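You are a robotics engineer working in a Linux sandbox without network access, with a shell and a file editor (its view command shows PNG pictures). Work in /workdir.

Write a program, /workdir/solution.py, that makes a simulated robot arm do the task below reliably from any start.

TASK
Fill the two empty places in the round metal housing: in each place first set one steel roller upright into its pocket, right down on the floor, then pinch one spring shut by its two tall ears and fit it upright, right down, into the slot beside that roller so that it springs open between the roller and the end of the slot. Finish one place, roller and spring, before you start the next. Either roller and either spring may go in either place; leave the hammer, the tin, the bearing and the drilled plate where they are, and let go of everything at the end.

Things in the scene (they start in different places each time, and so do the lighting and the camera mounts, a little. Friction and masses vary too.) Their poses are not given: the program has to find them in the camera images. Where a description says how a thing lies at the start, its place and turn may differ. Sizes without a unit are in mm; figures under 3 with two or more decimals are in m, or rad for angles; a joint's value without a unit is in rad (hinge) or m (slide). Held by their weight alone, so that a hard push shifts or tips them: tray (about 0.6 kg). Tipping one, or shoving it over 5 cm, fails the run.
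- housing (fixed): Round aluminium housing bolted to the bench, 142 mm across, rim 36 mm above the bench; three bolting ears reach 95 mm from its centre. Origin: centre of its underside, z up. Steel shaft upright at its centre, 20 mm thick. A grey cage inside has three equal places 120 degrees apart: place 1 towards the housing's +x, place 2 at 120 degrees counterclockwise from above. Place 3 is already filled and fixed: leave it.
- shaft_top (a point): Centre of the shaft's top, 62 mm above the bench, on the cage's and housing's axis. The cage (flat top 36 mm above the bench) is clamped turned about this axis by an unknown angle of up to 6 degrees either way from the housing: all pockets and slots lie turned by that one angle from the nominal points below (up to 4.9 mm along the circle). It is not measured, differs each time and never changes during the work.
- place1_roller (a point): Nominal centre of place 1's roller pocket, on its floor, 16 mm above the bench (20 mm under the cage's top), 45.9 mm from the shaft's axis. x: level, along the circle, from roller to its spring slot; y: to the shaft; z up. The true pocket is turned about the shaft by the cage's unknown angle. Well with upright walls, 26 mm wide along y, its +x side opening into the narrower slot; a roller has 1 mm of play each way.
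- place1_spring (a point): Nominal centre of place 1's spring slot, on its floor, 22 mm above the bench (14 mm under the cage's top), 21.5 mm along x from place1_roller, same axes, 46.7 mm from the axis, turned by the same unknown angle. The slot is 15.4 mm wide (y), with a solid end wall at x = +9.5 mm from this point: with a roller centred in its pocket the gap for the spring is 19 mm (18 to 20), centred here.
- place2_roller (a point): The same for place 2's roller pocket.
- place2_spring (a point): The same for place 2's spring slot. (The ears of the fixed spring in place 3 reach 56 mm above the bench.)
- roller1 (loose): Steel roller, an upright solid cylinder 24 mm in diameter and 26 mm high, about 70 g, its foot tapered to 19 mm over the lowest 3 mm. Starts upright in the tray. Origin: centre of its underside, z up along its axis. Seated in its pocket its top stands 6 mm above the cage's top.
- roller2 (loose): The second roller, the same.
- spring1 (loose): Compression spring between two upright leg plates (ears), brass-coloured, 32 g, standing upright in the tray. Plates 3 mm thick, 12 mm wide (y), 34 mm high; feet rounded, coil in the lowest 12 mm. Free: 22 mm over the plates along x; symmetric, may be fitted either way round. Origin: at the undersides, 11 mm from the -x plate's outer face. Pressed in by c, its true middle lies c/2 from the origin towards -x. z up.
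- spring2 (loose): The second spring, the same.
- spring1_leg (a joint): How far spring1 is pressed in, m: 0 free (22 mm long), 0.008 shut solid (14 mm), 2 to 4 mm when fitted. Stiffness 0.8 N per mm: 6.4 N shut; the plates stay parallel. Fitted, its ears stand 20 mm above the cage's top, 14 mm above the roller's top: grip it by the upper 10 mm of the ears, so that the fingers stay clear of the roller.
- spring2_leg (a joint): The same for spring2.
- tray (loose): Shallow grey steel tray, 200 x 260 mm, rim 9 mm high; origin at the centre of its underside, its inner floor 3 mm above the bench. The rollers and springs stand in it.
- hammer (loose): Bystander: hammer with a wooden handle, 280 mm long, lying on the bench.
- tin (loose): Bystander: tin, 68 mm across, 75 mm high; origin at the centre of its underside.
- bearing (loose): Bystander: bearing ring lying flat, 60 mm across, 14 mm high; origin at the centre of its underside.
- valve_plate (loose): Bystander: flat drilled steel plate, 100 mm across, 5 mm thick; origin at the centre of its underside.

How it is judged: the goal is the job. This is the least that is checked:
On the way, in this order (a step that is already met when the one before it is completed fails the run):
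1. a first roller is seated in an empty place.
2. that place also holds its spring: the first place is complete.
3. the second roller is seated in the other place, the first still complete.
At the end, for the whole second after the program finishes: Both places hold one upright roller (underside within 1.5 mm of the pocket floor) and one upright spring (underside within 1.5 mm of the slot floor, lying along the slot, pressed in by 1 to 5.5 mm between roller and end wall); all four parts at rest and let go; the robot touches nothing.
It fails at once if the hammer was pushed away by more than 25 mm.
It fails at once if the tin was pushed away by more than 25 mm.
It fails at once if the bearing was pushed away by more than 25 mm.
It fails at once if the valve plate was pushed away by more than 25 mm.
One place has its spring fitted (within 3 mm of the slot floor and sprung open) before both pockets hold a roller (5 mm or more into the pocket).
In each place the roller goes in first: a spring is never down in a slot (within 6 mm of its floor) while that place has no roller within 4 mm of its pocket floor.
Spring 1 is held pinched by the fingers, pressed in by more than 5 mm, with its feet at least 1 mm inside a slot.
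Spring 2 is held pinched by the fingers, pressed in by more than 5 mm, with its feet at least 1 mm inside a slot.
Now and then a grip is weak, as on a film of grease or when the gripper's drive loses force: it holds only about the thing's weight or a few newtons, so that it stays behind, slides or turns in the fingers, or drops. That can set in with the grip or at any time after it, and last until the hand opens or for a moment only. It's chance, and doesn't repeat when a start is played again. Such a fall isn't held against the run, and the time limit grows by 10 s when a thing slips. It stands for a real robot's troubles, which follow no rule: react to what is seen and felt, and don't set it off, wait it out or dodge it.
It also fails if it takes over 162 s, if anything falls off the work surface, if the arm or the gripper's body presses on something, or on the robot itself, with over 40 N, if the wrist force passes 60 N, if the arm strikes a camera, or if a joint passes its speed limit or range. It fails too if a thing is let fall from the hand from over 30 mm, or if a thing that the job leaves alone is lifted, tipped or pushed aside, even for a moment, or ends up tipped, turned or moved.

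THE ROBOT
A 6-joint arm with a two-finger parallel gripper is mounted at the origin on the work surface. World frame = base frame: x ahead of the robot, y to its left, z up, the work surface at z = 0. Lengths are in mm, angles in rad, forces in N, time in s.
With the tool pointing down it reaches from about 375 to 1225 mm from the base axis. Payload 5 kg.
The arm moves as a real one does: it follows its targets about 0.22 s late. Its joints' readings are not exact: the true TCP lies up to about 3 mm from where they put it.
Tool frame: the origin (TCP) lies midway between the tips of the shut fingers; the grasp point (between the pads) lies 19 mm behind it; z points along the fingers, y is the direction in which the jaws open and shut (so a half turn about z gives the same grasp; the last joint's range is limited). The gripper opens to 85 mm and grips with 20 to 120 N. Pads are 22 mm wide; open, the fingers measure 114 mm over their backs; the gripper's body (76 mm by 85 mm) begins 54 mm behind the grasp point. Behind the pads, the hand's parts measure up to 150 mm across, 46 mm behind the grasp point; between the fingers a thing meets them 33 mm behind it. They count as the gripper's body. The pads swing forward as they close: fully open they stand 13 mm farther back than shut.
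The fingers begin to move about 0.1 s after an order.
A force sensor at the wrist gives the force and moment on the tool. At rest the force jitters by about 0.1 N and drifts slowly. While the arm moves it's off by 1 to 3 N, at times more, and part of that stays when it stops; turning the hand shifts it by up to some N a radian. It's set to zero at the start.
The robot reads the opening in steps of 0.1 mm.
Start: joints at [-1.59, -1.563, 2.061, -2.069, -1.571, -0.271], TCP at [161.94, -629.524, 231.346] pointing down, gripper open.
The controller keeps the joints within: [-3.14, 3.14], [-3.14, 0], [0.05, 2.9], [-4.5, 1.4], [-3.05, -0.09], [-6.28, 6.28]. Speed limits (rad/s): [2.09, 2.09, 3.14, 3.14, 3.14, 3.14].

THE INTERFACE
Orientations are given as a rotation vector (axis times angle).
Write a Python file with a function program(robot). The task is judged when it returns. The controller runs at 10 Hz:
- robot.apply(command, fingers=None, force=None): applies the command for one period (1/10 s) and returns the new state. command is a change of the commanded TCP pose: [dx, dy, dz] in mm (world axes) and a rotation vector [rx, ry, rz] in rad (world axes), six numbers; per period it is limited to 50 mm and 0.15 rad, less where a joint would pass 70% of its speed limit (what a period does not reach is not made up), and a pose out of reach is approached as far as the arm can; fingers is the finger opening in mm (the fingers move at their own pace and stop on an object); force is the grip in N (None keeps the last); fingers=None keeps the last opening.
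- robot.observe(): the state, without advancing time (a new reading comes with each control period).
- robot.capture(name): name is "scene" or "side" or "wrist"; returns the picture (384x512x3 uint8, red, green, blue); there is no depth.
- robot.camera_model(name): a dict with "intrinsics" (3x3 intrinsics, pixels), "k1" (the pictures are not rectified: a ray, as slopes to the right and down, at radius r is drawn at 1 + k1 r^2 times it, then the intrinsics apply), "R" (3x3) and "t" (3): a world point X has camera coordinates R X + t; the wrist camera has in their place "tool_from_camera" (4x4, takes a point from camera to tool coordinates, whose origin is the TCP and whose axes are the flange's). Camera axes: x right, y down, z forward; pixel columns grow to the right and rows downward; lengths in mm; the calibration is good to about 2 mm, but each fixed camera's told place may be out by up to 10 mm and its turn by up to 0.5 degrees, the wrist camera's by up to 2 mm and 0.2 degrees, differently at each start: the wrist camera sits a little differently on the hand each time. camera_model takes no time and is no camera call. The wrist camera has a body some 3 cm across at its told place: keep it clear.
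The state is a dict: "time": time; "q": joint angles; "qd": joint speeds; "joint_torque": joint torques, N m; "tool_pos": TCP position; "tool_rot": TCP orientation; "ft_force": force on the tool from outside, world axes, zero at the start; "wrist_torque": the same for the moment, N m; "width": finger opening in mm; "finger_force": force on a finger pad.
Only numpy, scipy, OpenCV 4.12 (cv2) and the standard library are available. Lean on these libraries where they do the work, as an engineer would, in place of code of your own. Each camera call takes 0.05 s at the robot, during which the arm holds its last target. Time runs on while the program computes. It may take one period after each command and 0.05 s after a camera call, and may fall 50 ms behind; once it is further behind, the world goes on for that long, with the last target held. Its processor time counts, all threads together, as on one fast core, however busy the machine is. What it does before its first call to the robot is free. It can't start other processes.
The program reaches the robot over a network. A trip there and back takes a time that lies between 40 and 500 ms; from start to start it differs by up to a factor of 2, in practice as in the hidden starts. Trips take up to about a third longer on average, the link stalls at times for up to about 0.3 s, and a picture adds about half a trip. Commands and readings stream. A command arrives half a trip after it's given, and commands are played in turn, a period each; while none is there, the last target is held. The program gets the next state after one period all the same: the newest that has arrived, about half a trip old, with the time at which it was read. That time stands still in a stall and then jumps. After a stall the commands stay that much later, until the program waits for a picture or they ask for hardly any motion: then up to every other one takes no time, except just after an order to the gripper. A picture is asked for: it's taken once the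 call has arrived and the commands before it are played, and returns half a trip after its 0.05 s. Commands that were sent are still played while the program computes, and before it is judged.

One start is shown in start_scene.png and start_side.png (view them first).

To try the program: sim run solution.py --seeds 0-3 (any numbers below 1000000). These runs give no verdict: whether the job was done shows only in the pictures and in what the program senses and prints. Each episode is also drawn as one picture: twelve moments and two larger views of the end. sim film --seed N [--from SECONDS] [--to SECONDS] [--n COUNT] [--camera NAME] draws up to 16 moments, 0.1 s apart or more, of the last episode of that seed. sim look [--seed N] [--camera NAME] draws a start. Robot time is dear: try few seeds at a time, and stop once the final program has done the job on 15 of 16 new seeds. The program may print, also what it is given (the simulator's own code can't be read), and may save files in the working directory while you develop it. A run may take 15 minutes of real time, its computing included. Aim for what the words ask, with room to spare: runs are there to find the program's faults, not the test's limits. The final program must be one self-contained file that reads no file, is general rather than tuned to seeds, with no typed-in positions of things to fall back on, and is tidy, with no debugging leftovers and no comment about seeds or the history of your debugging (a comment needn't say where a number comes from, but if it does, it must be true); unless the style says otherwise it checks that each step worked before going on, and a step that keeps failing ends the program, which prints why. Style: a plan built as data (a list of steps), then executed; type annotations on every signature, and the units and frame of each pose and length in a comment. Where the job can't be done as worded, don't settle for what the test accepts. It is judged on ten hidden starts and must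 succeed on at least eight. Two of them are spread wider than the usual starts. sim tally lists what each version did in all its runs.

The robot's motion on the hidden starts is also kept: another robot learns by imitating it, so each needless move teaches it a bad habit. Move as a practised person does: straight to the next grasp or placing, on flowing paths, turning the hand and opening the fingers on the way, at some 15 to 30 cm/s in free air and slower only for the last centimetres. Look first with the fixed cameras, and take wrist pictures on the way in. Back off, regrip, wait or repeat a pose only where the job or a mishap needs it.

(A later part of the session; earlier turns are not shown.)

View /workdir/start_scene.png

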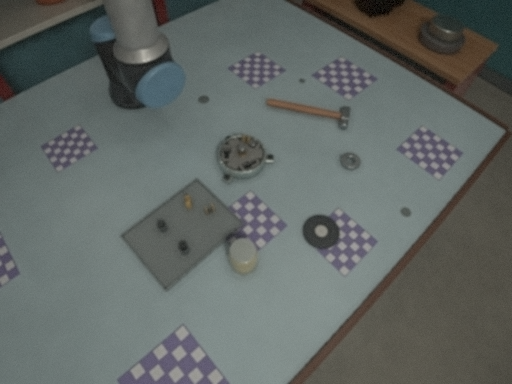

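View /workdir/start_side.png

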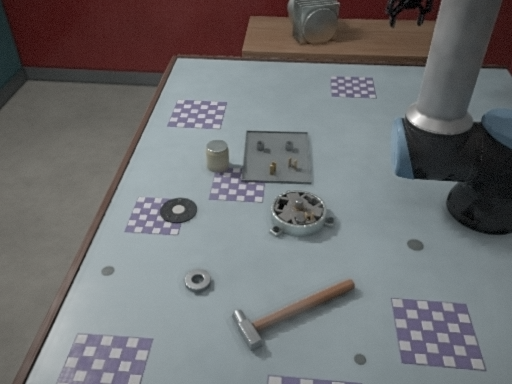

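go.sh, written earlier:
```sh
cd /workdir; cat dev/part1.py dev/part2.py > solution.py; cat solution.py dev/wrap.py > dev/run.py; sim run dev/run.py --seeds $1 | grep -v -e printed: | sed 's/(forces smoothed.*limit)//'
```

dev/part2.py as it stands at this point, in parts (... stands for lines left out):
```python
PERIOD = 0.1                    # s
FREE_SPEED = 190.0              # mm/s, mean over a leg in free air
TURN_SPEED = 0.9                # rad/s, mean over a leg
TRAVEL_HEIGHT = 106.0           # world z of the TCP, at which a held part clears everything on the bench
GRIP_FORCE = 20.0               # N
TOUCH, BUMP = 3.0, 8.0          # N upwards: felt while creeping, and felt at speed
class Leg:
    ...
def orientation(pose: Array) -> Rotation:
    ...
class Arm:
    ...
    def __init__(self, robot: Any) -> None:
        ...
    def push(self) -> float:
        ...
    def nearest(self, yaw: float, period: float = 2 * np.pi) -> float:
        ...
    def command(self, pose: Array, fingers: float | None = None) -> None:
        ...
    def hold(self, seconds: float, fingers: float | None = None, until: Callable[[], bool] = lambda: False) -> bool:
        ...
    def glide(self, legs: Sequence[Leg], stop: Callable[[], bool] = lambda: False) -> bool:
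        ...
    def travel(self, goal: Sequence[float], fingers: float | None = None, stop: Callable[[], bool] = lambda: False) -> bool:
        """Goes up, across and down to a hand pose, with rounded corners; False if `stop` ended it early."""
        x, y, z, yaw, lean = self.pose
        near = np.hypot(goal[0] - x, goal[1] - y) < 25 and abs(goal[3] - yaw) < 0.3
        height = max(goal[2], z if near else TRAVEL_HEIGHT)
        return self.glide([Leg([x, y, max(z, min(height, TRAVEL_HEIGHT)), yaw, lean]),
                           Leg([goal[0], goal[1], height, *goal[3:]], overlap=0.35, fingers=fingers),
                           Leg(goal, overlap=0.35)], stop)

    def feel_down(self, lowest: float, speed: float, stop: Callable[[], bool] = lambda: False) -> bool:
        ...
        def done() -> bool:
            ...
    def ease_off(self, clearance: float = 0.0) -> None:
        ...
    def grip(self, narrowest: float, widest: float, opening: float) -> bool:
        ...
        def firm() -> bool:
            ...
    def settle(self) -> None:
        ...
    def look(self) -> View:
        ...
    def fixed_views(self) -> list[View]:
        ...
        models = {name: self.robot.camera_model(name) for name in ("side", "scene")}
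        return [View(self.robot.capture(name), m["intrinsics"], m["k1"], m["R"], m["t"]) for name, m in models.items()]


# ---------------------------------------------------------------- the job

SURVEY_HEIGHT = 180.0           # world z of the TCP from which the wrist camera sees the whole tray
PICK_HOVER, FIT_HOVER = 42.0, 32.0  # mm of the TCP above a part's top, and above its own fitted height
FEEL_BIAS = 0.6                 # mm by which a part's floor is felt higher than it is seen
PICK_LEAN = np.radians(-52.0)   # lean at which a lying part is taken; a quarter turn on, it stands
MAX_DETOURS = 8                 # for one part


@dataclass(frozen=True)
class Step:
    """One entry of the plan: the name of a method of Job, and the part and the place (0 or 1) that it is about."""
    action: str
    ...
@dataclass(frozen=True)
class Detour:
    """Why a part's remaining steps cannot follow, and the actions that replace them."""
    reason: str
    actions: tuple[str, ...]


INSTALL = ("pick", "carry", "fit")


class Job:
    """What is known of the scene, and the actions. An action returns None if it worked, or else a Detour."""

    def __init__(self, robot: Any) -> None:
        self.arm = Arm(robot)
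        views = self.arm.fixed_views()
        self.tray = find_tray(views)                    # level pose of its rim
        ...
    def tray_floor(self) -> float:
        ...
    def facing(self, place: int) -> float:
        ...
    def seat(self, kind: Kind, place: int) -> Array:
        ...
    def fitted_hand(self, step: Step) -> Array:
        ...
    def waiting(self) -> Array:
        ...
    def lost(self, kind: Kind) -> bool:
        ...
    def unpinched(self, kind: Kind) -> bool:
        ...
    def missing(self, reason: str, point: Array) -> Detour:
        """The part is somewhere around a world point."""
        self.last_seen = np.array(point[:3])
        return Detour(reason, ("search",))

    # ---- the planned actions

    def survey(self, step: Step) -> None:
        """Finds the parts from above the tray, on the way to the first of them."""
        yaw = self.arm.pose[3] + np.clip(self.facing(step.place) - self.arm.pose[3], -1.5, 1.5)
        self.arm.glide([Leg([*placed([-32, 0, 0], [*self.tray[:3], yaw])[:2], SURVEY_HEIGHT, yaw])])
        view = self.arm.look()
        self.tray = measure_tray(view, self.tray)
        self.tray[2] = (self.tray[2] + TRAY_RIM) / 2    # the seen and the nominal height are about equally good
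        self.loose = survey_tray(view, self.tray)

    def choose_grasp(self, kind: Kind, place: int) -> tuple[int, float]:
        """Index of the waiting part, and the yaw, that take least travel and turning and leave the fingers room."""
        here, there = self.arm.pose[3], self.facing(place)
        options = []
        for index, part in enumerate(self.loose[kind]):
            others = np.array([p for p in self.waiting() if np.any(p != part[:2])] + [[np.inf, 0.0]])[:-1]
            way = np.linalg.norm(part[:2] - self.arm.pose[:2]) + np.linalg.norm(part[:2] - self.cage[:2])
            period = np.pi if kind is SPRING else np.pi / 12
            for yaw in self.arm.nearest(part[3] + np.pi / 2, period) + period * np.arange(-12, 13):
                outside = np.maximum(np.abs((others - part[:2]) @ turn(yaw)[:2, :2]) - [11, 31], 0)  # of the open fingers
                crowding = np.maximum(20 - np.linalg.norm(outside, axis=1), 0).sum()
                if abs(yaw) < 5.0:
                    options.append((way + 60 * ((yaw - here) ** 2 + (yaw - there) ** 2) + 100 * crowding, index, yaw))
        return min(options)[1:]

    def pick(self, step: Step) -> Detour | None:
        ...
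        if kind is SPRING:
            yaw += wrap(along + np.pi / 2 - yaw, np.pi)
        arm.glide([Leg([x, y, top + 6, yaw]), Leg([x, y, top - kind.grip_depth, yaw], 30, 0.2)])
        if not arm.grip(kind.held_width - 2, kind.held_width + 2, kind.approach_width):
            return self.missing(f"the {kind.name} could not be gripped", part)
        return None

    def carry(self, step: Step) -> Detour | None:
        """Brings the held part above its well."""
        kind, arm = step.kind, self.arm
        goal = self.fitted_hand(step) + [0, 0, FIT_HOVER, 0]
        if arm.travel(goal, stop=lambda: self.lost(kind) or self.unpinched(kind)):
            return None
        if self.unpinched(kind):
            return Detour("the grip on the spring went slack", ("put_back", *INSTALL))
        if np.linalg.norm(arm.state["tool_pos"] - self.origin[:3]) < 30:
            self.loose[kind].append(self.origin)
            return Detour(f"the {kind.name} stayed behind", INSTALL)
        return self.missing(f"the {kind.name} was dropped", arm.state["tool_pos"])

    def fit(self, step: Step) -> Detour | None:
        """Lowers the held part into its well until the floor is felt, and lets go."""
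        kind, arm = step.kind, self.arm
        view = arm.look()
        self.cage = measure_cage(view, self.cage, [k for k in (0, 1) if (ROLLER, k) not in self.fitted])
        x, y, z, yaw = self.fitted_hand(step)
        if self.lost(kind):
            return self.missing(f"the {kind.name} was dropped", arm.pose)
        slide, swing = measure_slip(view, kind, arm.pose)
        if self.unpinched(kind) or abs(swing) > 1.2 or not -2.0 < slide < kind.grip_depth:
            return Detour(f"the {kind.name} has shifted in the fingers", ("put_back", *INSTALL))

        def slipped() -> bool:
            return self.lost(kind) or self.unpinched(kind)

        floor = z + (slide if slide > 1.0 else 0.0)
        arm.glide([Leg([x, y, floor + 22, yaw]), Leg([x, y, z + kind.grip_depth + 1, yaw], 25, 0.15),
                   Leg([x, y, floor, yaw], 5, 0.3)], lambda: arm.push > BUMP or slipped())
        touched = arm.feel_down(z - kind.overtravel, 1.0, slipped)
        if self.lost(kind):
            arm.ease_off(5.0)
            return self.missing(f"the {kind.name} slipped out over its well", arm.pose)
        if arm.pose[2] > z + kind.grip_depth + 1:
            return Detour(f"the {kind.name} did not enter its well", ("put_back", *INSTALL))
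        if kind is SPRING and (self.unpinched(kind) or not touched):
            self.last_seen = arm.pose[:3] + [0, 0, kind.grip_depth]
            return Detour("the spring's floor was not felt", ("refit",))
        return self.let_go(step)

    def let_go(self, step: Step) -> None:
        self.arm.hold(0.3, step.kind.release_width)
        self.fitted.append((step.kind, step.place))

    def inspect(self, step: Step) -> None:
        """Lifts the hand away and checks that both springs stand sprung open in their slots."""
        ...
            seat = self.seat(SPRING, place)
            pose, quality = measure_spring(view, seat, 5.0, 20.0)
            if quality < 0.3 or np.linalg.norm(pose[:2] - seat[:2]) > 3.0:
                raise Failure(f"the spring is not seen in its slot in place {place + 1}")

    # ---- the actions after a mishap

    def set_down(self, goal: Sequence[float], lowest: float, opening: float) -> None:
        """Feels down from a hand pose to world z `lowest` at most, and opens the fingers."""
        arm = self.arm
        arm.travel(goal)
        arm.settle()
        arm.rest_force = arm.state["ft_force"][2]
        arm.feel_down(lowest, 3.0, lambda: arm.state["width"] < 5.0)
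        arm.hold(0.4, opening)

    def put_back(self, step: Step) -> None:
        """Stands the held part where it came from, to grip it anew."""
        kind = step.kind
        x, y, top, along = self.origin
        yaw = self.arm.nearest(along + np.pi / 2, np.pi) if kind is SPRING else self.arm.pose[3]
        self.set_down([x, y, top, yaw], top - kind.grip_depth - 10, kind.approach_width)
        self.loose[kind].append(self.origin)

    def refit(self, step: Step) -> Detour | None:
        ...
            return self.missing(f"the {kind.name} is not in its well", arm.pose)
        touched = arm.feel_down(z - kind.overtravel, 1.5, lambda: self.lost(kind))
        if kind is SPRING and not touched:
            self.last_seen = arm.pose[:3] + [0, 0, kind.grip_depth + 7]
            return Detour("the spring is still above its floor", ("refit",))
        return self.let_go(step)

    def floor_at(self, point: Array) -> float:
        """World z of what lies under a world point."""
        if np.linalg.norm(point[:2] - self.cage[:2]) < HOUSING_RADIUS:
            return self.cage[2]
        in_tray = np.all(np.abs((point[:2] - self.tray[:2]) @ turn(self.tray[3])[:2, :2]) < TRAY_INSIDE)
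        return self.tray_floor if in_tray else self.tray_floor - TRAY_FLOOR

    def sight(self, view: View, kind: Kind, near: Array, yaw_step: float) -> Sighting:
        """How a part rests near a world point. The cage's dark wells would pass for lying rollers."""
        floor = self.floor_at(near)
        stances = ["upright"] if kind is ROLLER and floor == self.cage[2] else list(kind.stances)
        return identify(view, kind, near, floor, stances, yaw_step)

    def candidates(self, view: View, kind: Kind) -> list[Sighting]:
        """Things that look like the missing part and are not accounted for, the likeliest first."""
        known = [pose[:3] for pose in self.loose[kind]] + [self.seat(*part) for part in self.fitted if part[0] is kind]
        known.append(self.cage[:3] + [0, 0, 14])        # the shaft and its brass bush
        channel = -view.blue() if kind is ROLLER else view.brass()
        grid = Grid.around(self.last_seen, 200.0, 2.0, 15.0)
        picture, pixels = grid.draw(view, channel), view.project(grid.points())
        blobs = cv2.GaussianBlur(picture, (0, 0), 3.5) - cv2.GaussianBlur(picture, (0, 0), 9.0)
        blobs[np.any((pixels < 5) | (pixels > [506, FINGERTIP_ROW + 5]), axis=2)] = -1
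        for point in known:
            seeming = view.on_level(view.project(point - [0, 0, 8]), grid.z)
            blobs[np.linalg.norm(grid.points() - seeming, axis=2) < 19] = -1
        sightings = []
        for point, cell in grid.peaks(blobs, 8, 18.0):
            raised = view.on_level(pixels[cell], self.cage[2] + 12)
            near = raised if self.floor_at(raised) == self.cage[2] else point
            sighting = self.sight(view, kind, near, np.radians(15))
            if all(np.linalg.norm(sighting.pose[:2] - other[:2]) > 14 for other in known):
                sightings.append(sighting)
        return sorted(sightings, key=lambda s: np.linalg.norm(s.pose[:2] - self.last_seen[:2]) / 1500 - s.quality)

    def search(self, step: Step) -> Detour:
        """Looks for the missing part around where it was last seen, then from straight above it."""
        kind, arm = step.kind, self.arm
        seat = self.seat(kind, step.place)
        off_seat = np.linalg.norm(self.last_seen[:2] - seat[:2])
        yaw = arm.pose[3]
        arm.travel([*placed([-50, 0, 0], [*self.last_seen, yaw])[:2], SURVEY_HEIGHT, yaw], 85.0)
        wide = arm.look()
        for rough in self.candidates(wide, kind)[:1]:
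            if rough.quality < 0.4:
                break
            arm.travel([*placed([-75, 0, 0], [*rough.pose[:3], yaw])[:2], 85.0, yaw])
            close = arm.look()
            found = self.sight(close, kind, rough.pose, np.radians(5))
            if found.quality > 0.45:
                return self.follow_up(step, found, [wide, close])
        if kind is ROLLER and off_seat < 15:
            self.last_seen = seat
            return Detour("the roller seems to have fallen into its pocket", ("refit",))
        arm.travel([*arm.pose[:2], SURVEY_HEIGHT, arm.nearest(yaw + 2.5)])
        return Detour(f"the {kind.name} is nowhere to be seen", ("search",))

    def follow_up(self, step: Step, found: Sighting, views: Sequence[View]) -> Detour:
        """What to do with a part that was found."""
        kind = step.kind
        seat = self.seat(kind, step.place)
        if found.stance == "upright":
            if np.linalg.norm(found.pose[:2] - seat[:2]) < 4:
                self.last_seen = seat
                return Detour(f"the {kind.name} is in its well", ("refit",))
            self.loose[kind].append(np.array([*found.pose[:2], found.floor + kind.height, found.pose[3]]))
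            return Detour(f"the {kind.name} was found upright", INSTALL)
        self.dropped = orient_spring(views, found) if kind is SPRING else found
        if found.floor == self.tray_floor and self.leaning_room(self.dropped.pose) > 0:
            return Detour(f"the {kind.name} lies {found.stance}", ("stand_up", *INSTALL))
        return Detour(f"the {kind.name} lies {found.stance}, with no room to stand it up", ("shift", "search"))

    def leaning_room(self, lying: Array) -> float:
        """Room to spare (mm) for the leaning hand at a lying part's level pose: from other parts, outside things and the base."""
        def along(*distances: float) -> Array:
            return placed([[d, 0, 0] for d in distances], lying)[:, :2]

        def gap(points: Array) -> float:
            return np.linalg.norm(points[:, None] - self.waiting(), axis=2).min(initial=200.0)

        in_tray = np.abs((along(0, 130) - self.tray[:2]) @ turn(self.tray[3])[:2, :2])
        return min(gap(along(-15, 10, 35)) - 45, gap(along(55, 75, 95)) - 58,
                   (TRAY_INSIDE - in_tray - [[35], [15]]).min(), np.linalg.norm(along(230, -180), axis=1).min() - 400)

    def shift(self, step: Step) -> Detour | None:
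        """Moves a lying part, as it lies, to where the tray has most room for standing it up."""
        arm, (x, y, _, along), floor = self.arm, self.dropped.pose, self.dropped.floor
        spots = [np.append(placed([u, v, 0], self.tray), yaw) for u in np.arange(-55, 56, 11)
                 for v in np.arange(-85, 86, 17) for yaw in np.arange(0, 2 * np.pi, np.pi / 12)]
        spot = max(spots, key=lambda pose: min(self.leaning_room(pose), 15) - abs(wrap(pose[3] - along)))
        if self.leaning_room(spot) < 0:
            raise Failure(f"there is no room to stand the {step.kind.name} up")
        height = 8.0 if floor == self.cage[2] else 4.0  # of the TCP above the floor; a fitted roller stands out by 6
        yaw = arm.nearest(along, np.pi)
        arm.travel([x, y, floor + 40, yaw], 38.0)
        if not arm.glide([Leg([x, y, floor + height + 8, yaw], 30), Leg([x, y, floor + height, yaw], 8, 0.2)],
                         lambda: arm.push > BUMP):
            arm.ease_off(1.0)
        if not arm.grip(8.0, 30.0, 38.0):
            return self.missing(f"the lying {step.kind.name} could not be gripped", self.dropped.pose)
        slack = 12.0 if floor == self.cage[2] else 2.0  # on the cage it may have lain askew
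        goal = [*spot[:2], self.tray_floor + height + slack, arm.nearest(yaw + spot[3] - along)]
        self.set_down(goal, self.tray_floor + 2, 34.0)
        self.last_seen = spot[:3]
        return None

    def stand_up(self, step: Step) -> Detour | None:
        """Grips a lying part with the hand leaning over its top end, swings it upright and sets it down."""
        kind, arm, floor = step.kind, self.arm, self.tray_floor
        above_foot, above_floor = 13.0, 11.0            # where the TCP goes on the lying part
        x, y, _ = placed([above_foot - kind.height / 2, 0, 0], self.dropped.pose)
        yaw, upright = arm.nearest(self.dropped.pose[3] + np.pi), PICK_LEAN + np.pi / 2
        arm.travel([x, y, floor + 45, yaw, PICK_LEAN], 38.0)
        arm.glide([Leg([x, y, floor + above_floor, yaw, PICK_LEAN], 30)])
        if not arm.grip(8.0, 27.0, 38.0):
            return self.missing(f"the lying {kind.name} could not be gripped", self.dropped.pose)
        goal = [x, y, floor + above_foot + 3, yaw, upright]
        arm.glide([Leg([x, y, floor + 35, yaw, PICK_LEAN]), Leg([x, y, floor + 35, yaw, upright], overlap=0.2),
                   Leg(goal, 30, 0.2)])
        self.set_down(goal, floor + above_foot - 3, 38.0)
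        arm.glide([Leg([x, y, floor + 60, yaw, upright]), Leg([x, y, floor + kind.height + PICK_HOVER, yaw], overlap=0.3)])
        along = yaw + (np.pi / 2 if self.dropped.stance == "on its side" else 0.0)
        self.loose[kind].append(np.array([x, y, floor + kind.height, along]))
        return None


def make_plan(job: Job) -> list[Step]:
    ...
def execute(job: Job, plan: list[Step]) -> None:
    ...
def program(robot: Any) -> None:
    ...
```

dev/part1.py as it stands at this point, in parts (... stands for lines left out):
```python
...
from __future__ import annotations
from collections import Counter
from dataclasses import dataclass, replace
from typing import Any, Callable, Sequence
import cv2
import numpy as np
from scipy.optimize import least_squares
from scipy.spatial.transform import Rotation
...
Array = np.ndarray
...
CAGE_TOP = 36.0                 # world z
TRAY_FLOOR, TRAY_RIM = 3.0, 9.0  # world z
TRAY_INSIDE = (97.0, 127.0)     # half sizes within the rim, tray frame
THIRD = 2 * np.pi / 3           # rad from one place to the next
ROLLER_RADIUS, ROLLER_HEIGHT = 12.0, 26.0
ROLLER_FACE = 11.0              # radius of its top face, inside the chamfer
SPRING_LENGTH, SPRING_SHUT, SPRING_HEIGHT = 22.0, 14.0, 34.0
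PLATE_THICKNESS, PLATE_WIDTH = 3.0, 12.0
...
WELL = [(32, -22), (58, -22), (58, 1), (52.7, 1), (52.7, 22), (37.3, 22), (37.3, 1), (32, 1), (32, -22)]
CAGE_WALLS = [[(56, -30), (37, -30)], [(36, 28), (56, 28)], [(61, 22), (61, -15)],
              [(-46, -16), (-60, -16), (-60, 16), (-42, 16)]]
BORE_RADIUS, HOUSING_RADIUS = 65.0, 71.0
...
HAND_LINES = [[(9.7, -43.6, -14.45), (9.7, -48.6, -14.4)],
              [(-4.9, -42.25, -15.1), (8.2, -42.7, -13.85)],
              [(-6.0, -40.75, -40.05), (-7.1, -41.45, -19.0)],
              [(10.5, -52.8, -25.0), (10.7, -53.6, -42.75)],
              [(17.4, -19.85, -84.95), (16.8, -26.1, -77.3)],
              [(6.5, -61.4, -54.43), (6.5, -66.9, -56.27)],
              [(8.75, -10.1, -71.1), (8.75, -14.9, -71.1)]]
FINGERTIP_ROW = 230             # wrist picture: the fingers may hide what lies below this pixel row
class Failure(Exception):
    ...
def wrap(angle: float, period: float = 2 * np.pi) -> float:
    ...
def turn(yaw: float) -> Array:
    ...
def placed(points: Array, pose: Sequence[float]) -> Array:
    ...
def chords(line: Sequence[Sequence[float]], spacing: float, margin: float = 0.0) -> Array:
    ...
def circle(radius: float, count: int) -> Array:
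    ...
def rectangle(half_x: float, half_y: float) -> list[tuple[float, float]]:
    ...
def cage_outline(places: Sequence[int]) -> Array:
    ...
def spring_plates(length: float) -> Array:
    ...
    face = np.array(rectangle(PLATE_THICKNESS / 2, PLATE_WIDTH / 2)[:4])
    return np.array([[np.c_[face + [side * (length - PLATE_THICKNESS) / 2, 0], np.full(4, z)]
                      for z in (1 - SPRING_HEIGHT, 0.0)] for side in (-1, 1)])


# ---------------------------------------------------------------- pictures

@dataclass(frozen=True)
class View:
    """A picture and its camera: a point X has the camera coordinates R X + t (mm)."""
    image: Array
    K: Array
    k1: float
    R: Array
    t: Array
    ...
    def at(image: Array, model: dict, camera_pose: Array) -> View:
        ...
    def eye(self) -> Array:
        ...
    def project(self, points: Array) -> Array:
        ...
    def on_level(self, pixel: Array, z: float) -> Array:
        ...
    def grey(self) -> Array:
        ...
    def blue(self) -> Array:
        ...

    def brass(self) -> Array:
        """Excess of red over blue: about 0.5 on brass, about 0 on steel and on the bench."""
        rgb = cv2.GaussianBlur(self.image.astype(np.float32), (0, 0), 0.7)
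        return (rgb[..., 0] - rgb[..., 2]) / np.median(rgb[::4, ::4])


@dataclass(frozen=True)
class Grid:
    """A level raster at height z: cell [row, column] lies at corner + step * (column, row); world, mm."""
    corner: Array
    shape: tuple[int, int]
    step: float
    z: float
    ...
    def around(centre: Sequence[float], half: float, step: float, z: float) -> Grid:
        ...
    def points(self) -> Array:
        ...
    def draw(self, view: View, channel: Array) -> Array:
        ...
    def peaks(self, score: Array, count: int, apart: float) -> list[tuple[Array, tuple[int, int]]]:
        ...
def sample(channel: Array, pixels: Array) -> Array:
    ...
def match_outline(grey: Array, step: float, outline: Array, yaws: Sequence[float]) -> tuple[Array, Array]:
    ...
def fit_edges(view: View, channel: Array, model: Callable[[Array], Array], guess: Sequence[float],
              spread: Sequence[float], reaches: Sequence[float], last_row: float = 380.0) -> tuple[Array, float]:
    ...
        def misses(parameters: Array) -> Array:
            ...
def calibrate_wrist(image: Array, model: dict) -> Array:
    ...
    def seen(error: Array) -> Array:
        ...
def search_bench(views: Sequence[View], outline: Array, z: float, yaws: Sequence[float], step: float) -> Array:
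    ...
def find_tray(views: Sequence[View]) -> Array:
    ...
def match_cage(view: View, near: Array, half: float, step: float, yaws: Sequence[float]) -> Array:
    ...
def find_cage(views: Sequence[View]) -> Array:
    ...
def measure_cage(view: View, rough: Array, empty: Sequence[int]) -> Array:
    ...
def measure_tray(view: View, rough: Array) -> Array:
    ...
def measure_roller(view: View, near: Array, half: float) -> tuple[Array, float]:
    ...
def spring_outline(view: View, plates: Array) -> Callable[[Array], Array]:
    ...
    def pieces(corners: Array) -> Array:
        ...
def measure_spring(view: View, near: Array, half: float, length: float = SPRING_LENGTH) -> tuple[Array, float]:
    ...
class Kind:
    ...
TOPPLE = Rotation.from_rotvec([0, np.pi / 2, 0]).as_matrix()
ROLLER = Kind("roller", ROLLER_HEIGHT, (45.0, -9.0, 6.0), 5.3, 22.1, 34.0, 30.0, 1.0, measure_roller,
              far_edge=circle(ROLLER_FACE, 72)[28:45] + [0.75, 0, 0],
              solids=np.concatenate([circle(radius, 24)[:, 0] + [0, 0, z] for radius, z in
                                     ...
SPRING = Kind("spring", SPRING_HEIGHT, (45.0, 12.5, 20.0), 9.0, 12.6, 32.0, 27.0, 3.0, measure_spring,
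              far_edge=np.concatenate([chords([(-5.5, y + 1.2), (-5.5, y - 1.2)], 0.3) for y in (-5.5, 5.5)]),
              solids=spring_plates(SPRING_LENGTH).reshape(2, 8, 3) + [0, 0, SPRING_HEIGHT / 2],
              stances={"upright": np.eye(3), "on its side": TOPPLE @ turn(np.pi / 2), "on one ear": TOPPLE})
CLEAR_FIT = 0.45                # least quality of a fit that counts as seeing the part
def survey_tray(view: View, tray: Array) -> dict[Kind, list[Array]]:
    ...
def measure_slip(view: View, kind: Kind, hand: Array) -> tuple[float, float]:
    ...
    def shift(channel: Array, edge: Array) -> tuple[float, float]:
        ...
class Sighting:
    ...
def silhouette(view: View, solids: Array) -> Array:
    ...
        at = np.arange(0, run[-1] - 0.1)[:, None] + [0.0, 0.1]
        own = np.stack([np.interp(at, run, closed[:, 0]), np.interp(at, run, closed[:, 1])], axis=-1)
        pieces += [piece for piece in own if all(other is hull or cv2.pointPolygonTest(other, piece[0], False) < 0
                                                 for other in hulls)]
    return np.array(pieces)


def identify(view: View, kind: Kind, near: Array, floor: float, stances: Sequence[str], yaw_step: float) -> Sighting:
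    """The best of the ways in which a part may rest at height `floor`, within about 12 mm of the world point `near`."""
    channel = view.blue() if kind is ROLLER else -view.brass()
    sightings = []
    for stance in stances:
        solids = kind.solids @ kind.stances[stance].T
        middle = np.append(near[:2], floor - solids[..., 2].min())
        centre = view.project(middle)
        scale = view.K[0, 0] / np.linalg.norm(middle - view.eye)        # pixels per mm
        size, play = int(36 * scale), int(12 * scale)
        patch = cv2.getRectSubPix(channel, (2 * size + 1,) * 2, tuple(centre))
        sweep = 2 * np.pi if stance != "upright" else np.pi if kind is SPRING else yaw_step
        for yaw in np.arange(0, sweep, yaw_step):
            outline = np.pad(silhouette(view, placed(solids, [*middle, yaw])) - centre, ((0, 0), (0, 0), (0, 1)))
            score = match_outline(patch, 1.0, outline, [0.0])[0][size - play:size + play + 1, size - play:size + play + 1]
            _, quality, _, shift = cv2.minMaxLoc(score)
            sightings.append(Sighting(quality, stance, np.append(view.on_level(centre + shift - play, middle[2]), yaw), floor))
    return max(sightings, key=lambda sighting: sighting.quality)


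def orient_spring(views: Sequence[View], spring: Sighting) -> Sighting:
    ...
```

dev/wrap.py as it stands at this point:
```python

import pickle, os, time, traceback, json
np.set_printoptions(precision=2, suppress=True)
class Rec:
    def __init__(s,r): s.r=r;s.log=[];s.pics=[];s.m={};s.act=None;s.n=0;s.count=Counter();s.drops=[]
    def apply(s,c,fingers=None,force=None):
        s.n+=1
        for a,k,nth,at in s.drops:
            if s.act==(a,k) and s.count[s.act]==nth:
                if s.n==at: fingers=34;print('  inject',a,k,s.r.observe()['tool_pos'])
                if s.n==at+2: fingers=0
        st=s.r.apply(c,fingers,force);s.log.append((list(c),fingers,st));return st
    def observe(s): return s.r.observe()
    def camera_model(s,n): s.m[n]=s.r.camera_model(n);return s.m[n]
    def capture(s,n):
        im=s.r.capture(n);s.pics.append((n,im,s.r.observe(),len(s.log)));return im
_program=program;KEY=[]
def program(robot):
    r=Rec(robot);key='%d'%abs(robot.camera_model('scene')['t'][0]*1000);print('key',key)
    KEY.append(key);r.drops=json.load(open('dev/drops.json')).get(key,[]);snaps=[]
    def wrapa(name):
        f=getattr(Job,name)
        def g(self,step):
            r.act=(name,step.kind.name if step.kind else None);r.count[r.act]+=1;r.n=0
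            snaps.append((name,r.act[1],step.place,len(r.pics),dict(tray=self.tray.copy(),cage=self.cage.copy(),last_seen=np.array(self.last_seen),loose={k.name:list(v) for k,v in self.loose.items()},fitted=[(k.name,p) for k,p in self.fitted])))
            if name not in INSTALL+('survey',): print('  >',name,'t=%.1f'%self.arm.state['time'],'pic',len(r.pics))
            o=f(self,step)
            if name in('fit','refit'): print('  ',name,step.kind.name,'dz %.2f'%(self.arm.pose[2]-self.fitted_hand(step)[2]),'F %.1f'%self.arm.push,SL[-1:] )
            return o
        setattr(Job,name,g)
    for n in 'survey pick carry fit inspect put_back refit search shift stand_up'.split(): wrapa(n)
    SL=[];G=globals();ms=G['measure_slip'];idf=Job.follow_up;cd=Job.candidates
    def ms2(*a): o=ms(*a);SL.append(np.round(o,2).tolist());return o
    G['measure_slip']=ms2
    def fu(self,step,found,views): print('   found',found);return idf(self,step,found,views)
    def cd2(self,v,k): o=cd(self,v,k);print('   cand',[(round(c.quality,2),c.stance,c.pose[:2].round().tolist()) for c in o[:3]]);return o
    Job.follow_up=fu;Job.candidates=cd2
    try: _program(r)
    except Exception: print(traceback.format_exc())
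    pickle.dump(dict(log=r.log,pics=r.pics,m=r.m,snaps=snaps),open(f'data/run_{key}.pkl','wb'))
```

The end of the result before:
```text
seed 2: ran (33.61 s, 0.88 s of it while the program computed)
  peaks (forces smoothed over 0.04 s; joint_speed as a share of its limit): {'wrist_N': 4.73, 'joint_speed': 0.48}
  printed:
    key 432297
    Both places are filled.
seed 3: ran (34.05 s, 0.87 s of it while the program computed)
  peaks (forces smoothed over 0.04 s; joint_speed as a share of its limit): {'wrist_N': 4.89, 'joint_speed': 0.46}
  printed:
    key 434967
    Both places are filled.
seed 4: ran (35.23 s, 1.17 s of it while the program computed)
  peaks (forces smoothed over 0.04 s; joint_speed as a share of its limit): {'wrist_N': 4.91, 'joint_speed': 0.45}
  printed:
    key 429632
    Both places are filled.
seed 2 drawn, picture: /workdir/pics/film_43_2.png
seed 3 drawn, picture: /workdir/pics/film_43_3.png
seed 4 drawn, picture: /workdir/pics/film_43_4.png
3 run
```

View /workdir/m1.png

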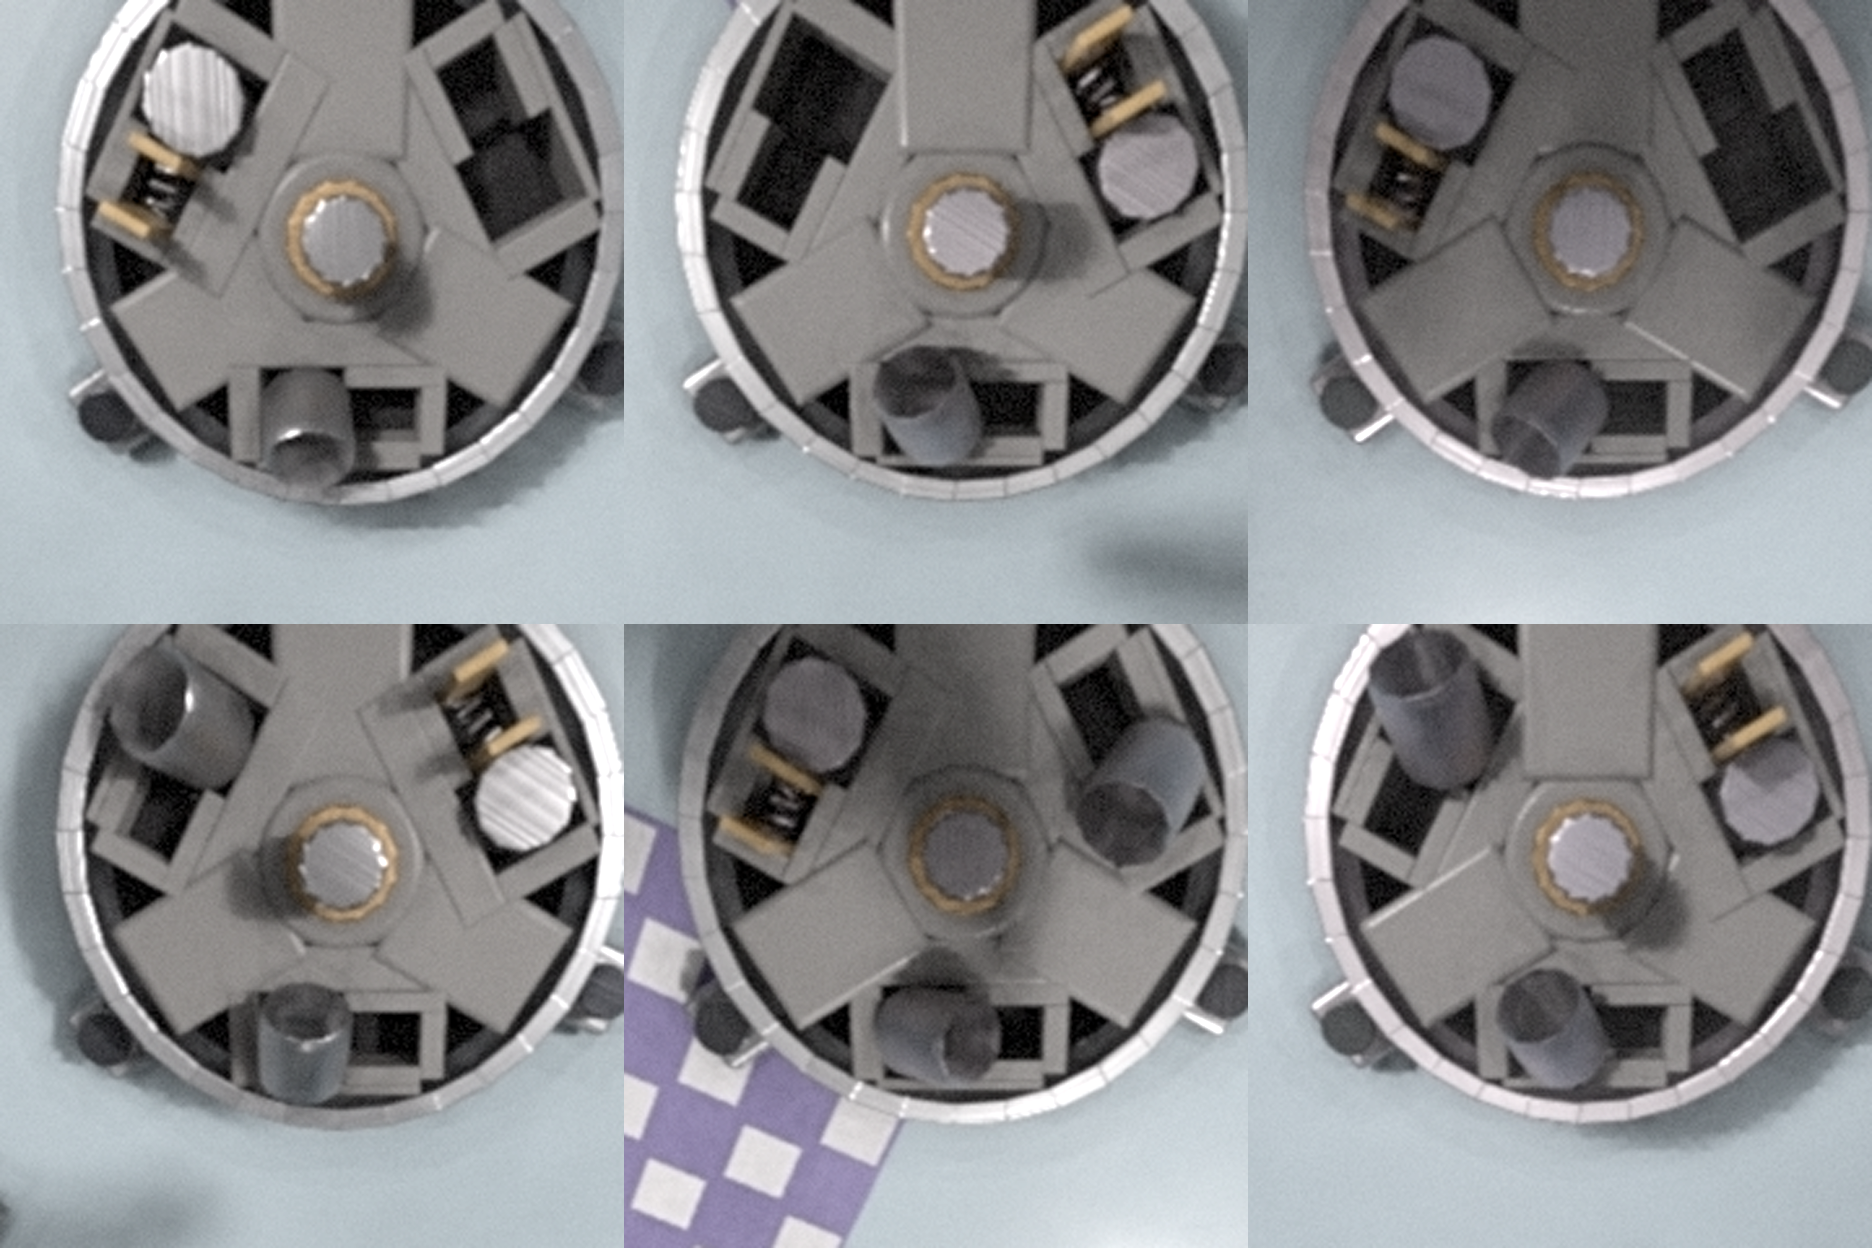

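```bash
cd /workdir; python3 - <<'E'
s=open('dev/part2.py').read()
def rep(a,b):
    global s
    assert s.count(a)==1,(s.count(a),a)
    s=s.replace(a,b)
def between(a,b,new):
    global s
    i=s.index(a);j=s.index(b,i);s=s[:i]+new+s[j:]
rep("PICK_HOVER, FIT_HOVER = 42.0, 32.0  # mm of the TCP above a part's top, and above its own fitted height\n",
"PICK_HOVER = 42.0               # mm of the TCP above a part's top for the picture before gripping\n")
rep("FEEL_BIAS = 0.6 ","FEEL_BIAS = 0.5 ")
rep('''        return Detour(reason, ("search",))
''','''        return Detour(reason, ("search",))

    def slipped_out(self, step: Step) -> Detour:
        """What to do about a part that has left the fingers, by where that happened."""
        kind, where = step.kind, self.arm.last_held
        off_seat = np.linalg.norm(where[:2] - self.seat(kind, step.place)[:2])
        if np.linalg.norm(where - self.origin[:3]) < 15:
            self.loose[kind].append(self.origin)
            return Detour(f"the {kind.name} stayed behind", INSTALL)
        if off_seat < 2.5:
            return Detour(f"the {kind.name} slipped into its well", REFIT[kind])
        if kind is ROLLER and off_seat < 15:
            return Detour("the roller fell on the edge of its pocket", ("regrip", *RETRY))
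        return self.missing(f"the {kind.name} was dropped", where)
''')
rep('''INSTALL = ("pick", "carry", "fit")
''','''INSTALL = ("pick", "carry", "fit")
RETRY = ("put_back", *INSTALL)
REFIT = {ROLLER: ("regrip", "press"), SPRING: ("regrip", "carry", "fit")}
''')
between("    def carry(","    def let_go(",'''    def carry(self, step: Step) -> Detour | None:
        """Brings the held part above its well, the closer the better the cage's pose is known."""
        kind, arm = step.kind, self.arm
        first = len(self.fitted) == 2
        hover = 31.0 if first else 23.0 if kind is ROLLER else 19.0
        if arm.travel(self.fitted_hand(step) + [0, 0, hover, 0], stop=lambda: self.lost(kind) or self.unpinched(kind)):
            return None
        return Detour("the grip on the spring went slack", RETRY) if self.unpinched(kind) else self.slipped_out(step)

    def fit(self, step: Step) -> Detour | None:
        """Lowers the held part into its well until the floor is felt, and lets go."""
        kind, arm = step.kind, self.arm
        view = arm.look()
        self.cage = measure_cage(view, self.cage, [k for k in (0, 1) if (ROLLER, k) not in self.fitted])
        if self.lost(kind):
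            return self.slipped_out(step)
        slide, swing = measure_slip(view, kind, arm.pose)
        if self.unpinched(kind) or abs(swing) > 1.2 or not -3.0 < slide < kind.grip_depth:
            return Detour(f"the {kind.name} has shifted in the fingers", RETRY)

        def slipping() -> bool:
            return self.lost(kind) or self.unpinched(kind)

        x, y, z, yaw = self.fitted_hand(step)
        slow = z + kind.grip_depth + 1                  # below this, fingers that have lost the part would strike it
        arm.glide([Leg([x, y, min(arm.pose[2], z + 23), yaw], 40), Leg([x, y, slow, yaw], 25, 0.1),
                   Leg([x, y, z + (slide if slide > 1.0 else 0.0), yaw], 5, 0.3)], lambda: arm.push > BUMP or slipping())
        touched = arm.feel_down(z - kind.overtravel, 1.0, slipping)
        if self.lost(kind):
            arm.ease_off(8.0)
            return self.slipped_out(step)
        if arm.pose[2] > slow:
            return Detour(f"the {kind.name} did not enter its well", RETRY)
        if kind is SPRING and (self.unpinched(kind) or not touched):
            return Detour("the spring's floor was not felt", REFIT[SPRING])
        return self.let_go(step)

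''')
between("    def put_back(","    def floor_at(",'''    def put_back(self, step: Step) -> Detour | None:
        """Stands the held part where it came from, to grip it anew."""
        kind = step.kind
        x, y, top, along = self.origin
        yaw = self.arm.nearest(along + np.pi / 2, np.pi) if kind is SPRING else self.arm.pose[3]
        if not self.set_down([x, y, top + 1, yaw], top - kind.grip_depth - 14, 40.0):
            return self.slipped_out(step)
        self.loose[kind].append(self.origin)
        return None

    def regrip(self, step: Step) -> Detour | None:
        """Grips a part that is in, or on the edge of, its well."""
        kind, arm = step.kind, self.arm
        x, y, z, yaw = self.fitted_hand(step)
        seat, opening = self.seat(kind, step.place), 44.0 if kind is ROLLER else kind.approach_width
        if arm.state["finger_force"] > 0.3:
            arm.hold(0.4, opening)
        if kind is SPRING:
            arm.travel([x, y, seat[2] + PICK_HOVER, yaw], opening)
            rise, quality = measure_rise(arm.look(), seat)
            if quality < 0.3:
                return self.missing("the spring does not stand in its slot", seat)
            z += max(rise, 0.0)
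        arm.travel([x, y, z + 20, yaw], opening)
        if not arm.glide([Leg([x, y, z, yaw], 12.0)], lambda: arm.push > BUMP):
            arm.ease_off(8.0)
            return self.missing(f"the {kind.name} is in the fingers' way", seat)
        if not arm.grip(kind.held_width - 2, kind.held_width + 10, opening):
            return self.missing(f"the {kind.name} is not in its well", seat)
        return None

    def press(self, step: Step) -> None:
        """Makes sure that a roller gripped in its pocket is on the floor, and lets go."""
        self.arm.settle()
        self.arm.feel_down(self.fitted_hand(step)[2] - step.kind.overtravel, 1.0)
        self.let_go(step)

''')
between("    def set_down(","    def put_back(",'''    def set_down(self, goal: Sequence[float], lowest: float, opening: float) -> bool:
        """Goes to a hand pose, feels down to world z `lowest` at most and lets go; False if the part was lost first."""
        arm = self.arm

        def empty() -> bool:
            return arm.state["width"] < 6.0

        if not arm.travel(goal, stop=empty):
            return False
        arm.settle()
        arm.hold(0.2)
        arm.rest_force = arm.state["ft_force"][2]
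        arm.feel_down(lowest, 2.5, empty)
        held = not empty()
        arm.hold(0.4, opening)
        return held

''')
between("    def sight(","    def leaning_room(",'''    def candidates(self, view: View, kind: Kind) -> list[Sighting]:
        """Things that look like the missing part and are not accounted for, the likeliest first."""
        known = [(pose[:3] - [0, 0, 8], 19.0) for pose in self.loose[kind]]     # world points and radii
        if kind is ROLLER:      # the housing's dark hollows and bolts would pass for one
            known += [(self.cage[:3], HOUSING_RADIUS + 6)]
            known += [(placed(turn(k * THIRD) @ [-83, 0, -20], self.cage), 17.0) for k in range(3)]
        else:                   # the shaft's bush is of brass too
            known += [(self.cage[:3], 20.0)] + [(self.seat(*p) - [0, 0, 8], 16.0) for p in self.fitted if p[0] is SPRING]
        grid = Grid.around(self.last_seen, 250.0, 2.0, 15.0)
        points = grid.points()
        picture, pixels = grid.draw(view, -view.blue() if kind is ROLLER else view.brass()), view.project(points)
        blobs = cv2.GaussianBlur(picture, (0, 0), 3.5) - cv2.GaussianBlur(picture, (0, 0), 9.0)
        blobs[np.any((pixels < 5) | (pixels > [506, FINGERTIP_ROW + 8]), axis=2)] = -1
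        for point, radius in known:
            blobs[np.linalg.norm(points - view.on_level(view.project(point), grid.z), axis=2) < 1.05 * radius] = -1
        sightings = []
        for point, cell in grid.peaks(blobs, 8, 18.0):
            raised = view.on_level(pixels[cell], self.cage[2] + 12)
            near = raised if self.floor_at(raised) == self.cage[2] else point
            sighting = identify(view, kind, near, self.floor_at(near), np.radians(15))
            if all(np.linalg.norm(sighting.pose[:2] - other[:2]) > radius - 4 for other, radius in known):
                sightings.append(sighting)
        return sorted(sightings, key=lambda s: np.linalg.norm(s.pose[:2] - self.last_seen[:2]) / 1500 - s.quality)

    def search(self, step: Step) -> Detour:
        """Looks for the missing part around where it was last seen, from both sides if need be, then from close above it."""
        kind, arm = step.kind, self.arm
        for half_turns in (0, 1):
            yaw = arm.nearest(arm.pose[3] + half_turns * np.pi)
            arm.travel([*placed([-30, 0, 0], [*self.last_seen, yaw])[:2], SURVEY_HEIGHT + 30, yaw], 85.0)
            wide = arm.look()
            for rough in [s for s in self.candidates(wide, kind) if s.quality > LIKE_A_PART][:2]:
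                arm.travel([*placed([-70, 0, 0], [*rough.pose[:3], yaw])[:2], 85.0, yaw])
                close = arm.look()
                found = identify(close, kind, rough.pose, self.floor_at(rough.pose), np.radians(5))
                if found.quality > LIKE_A_PART:
                    return self.follow_up(step, found, [wide, close])
        raise Failure(f"the {kind.name} that slipped is nowhere to be seen")

    def follow_up(self, step: Step, found: Sighting, views: Sequence[View]) -> Detour:
        """What to do with a part that was found."""
        kind = step.kind
        if found.stance == "upright":
            if np.linalg.norm(found.pose[:2] - self.seat(kind, step.place)[:2]) < 3:
                return Detour(f"the {kind.name} stands in its well", REFIT[kind])
            if found.floor != self.cage[2]:
                self.loose[kind].append(np.array([*found.pose[:2], found.floor + kind.height, found.pose[3]]))
                return Detour(f"the {kind.name} was found upright", INSTALL)
        self.dropped = orient_spring(views, found) if kind is SPRING else found
        if found.floor == self.tray_floor and self.leaning_room(self.dropped.pose) > 0:
            return Detour(f"the {kind.name} lies {found.stance}", ("stand_up", *INSTALL))
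        return Detour(f"the {kind.name} has to be moved before it can be stood up", ("shift", "search"))

''')
rep("MAX_DETOURS = 8 ","LIKE_A_PART = 0.55              # least quality of a sighting that is followed up\nMAX_DETOURS = 8 ")
rep('''        yaw = arm.nearest(along, np.pi)
        arm.travel([x, y, floor + 40, yaw], 38.0)''','''        yaw = arm.nearest(along + (np.pi / 2 if self.dropped.stance == "upright" else 0.0), np.pi)
        arm.travel([x, y, floor + 40, yaw], 38.0)''')
rep('''        self.set_down(goal, self.tray_floor + 2, 34.0)
        self.last_seen = spot[:3]
        return None
''','''        if not self.set_down(goal, self.tray_floor + 2, 34.0):
            return self.missing(f"the {step.kind.name} was dropped", arm.last_held)
        self.last_seen = spot[:3]
        return None
''')
rep('''        self.set_down(goal, floor + above_foot - 3, 38.0)
''','''        if not self.set_down(goal, floor + above_foot - 3, 38.0):
            return self.missing(f"the {kind.name} was dropped", arm.last_held)
''')
rep('''np.array([p for p in self.waiting() if np.any(p != part[:2])] + [[np.inf, 0.0]])[:-1]''','''self.waiting()[np.any(self.waiting() != part[:2], axis=1)]''')
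rep("                           Leg(goal, overlap=0.35)], stop)","                           Leg(goal, 90.0, overlap=0.35)], stop)")
open('dev/part2.py','w').write(s)
s=open('dev/part1.py').read()
rep("floor: float, stances: Sequence[str], yaw_step","floor: float, yaw_step")
rep("""    for stance in stances:
        solids = kind.solids @ kind.stances[stance].T""","""    for stance, attitude in kind.stances.items():
        solids = kind.solids @ attitude.T""")
rep('''@dataclass(frozen=True)
class Sighting''','''def measure_rise(view: View, seat: Array) -> tuple[float, float]:
    """How far (mm) a spring in its slot stands above the world point `seat` of its top, and the fit's quality."""
    fits = [measure_spring(view, seat + [0, 0, rise], 3.0, 20.0) for rise in (0, 6, 12, 18)]
    pose, quality = max(fits, key=lambda fit: fit[1])
    ray = view.eye - pose[:3]
    return pose[2] - seat[2] + ray[2] * (seat - pose[:3])[:2] @ ray[:2] / (ray[:2] @ ray[:2]), quality


@dataclass(frozen=True)
class Sighting''')
open('dev/part1.py','w').write(s)
s=open('dev/wrap.py').read()
s=s.replace("refit search","regrip press search").replace("'refit'","'press'");open('dev/wrap.py','w').write(s)
E
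echo '{"432297":[["carry","roller",1,8],["carry","spring",1,9]],"434967":[["carry","roller",1,12],["fit","spring",1,5]]}' > dev/drops.json; bash dev/go.sh 2-3
```

```text
seed 2: ran (179.72 s, 5.95 s of it while the program computed)
  peaks : {'wrist_N': 41.8, 'joint_speed': 0.59}
    key 432297
      inject carry roller [480.97 -63.11  23.54]
    Place 1: the roller stayed behind.
       fit roller dz -1.00 F 3.2 [[-0.36, 0.0]]
      inject carry spring [ 439.58 -132.73   28.28]
    Place 1: the grip on the spring went slack.
      > put_back t=32.2 pic 8
    Place 1: the spring was dropped.
      > search t=32.6 pic 8
       cand [(0.62, 'on its side', [479.0, -25.0]), (0.56, 'upright', [476.0, -34.0]), (0.3, 'on one ear', [622.0, -114.0])]
       found Sighting(quality=0.7211922407150269, stance='on its side', pose=array([479.06, -24.08,   8.79,   4.28]), floor=np.float64(2.794627484730963))
    Place 1: the spring has to be moved before it can be stood up.
      > shift t=39.3 pic 10
      > search t=48.4 pic 10
       cand [(0.56, 'upright', [432.0, -148.0]), (0.55, 'upright', [440.0, -138.0]), (0.55, 'upright', [431.0, -148.0])]
       found Sighting(quality=0.7357858419418335, stance='on its side', pose=array([ 433.57, -143.52,    8.79,    3.93]), floor=np.float64(2.794627484730963))
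    Place 1: the spring lies on its side.
      > stand_up t=54.5 pic 12
       fit spring dz 0.14 F 9.7 [[0.25, -0.11]]
    Place 2: the roller could not be gripped.
      > search t=86.0 pic 15
       cand [(0.74, 'upright', [529.0, -160.0]), (0.61, 'on its side', [526.0, -171.0]), (0.6, 'upright', [460.0, -200.0])]
       found Sighting(quality=0.5918095111846924, stance='on its side', pose=array([ 527.98, -159.32,   14.79,    4.54]), floor=np.float64(2.794627484730963))
    Place 2: the roller has to be moved before it can be stood up.
      > shift t=91.6 pic 17
      > search t=101.2 pic 17
       cand [(0.7, 'upright', [510.0, -92.0]), (0.42, 'on its side', [714.0, 49.0]), (0.41, 'upright', [741.0, -6.0])]
       found Sighting(quality=0.6183116436004639, stance='on its side', pose=array([509.13, -92.94,  14.79,   4.36]), floor=np.float64(2.794627484730963))
    Place 2: the roller has to be moved before it can be stood up.
      > shift t=106.8 pic 19
      > search t=116.0 pic 19
       cand [(0.7, 'upright', [511.0, -93.0]), (0.42, 'upright', [742.0, -6.0]), (0.4, 'on its side', [714.0, 50.0])]
       found Sighting(quality=0.6276212930679321, stance='on its side', pose=array([510.5 , -92.63,  14.79,   4.36]), floor=np.float64(2.794627484730963))
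    Place 2: the roller has to be moved before it can be stood up.
      > shift t=121.7 pic 21
      > search t=130.9 pic 21
       cand [(0.7, 'upright', [511.0, -94.0]), (0.42, 'on its side', [713.0, 48.0]), (0.4, 'upright', [740.0, -5.0])]
       found Sighting(quality=0.6030604839324951, stance='on its side', pose=array([510.8 , -93.77,  14.79,   4.36]), floor=np.float64(2.794627484730963))
    Place 2: the roller has to be moved before it can be stood up.
      > shift t=136.4 pic 23
      > search t=145.8 pic 23
       cand [(0.7, 'upright', [511.0, -93.0]), (0.43, 'on its side', [714.0, 48.0]), (0.41, 'upright', [740.0, -5.0])]
       found Sighting(quality=0.6015931963920593, stance='upright', pose=array([509.8 , -92.81,  15.79,   0.  ]), floor=np.float64(2.794627484730963))
    Place 2: the roller was found upright.
       fit roller dz -0.11 F 9.6 [[0.32, 0.0]]
       fit spring dz 0.06 F 9.4 [[0.48, -0.12]]
      > inspect t=175.8 pic 29
    Both places are filled.
seed 3: ran (30.84 s, 1.59 s of it while the program computed)
  peaks : {'wrist_N': 4.13, 'joint_speed': 0.43}
    key 434967
      inject carry roller [ 531.   -278.9    57.88]
       fit roller dz 31.68 F 0.0 []
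    Place 2: the roller was dropped.
      > search t=15.4 pic 6
       cand [(0.56, 'on its side', [518.0, -101.0]), (0.52, 'upright', [491.0, -209.0]), (0.52, 'on its side', [547.0, -77.0])]
       cand [(0.59, 'upright', [514.0, -99.0]), (0.52, 'on its side', [547.0, -70.0]), (0.47, 'on its side', [625.0, -181.0])]
    Stopped: the roller that slipped is nowhere to be seen.
seed 2 drawn, picture: /workdir/pics/film_45_2.png
seed 3 drawn, picture: /workdir/pics/film_45_3.png
2 run
```

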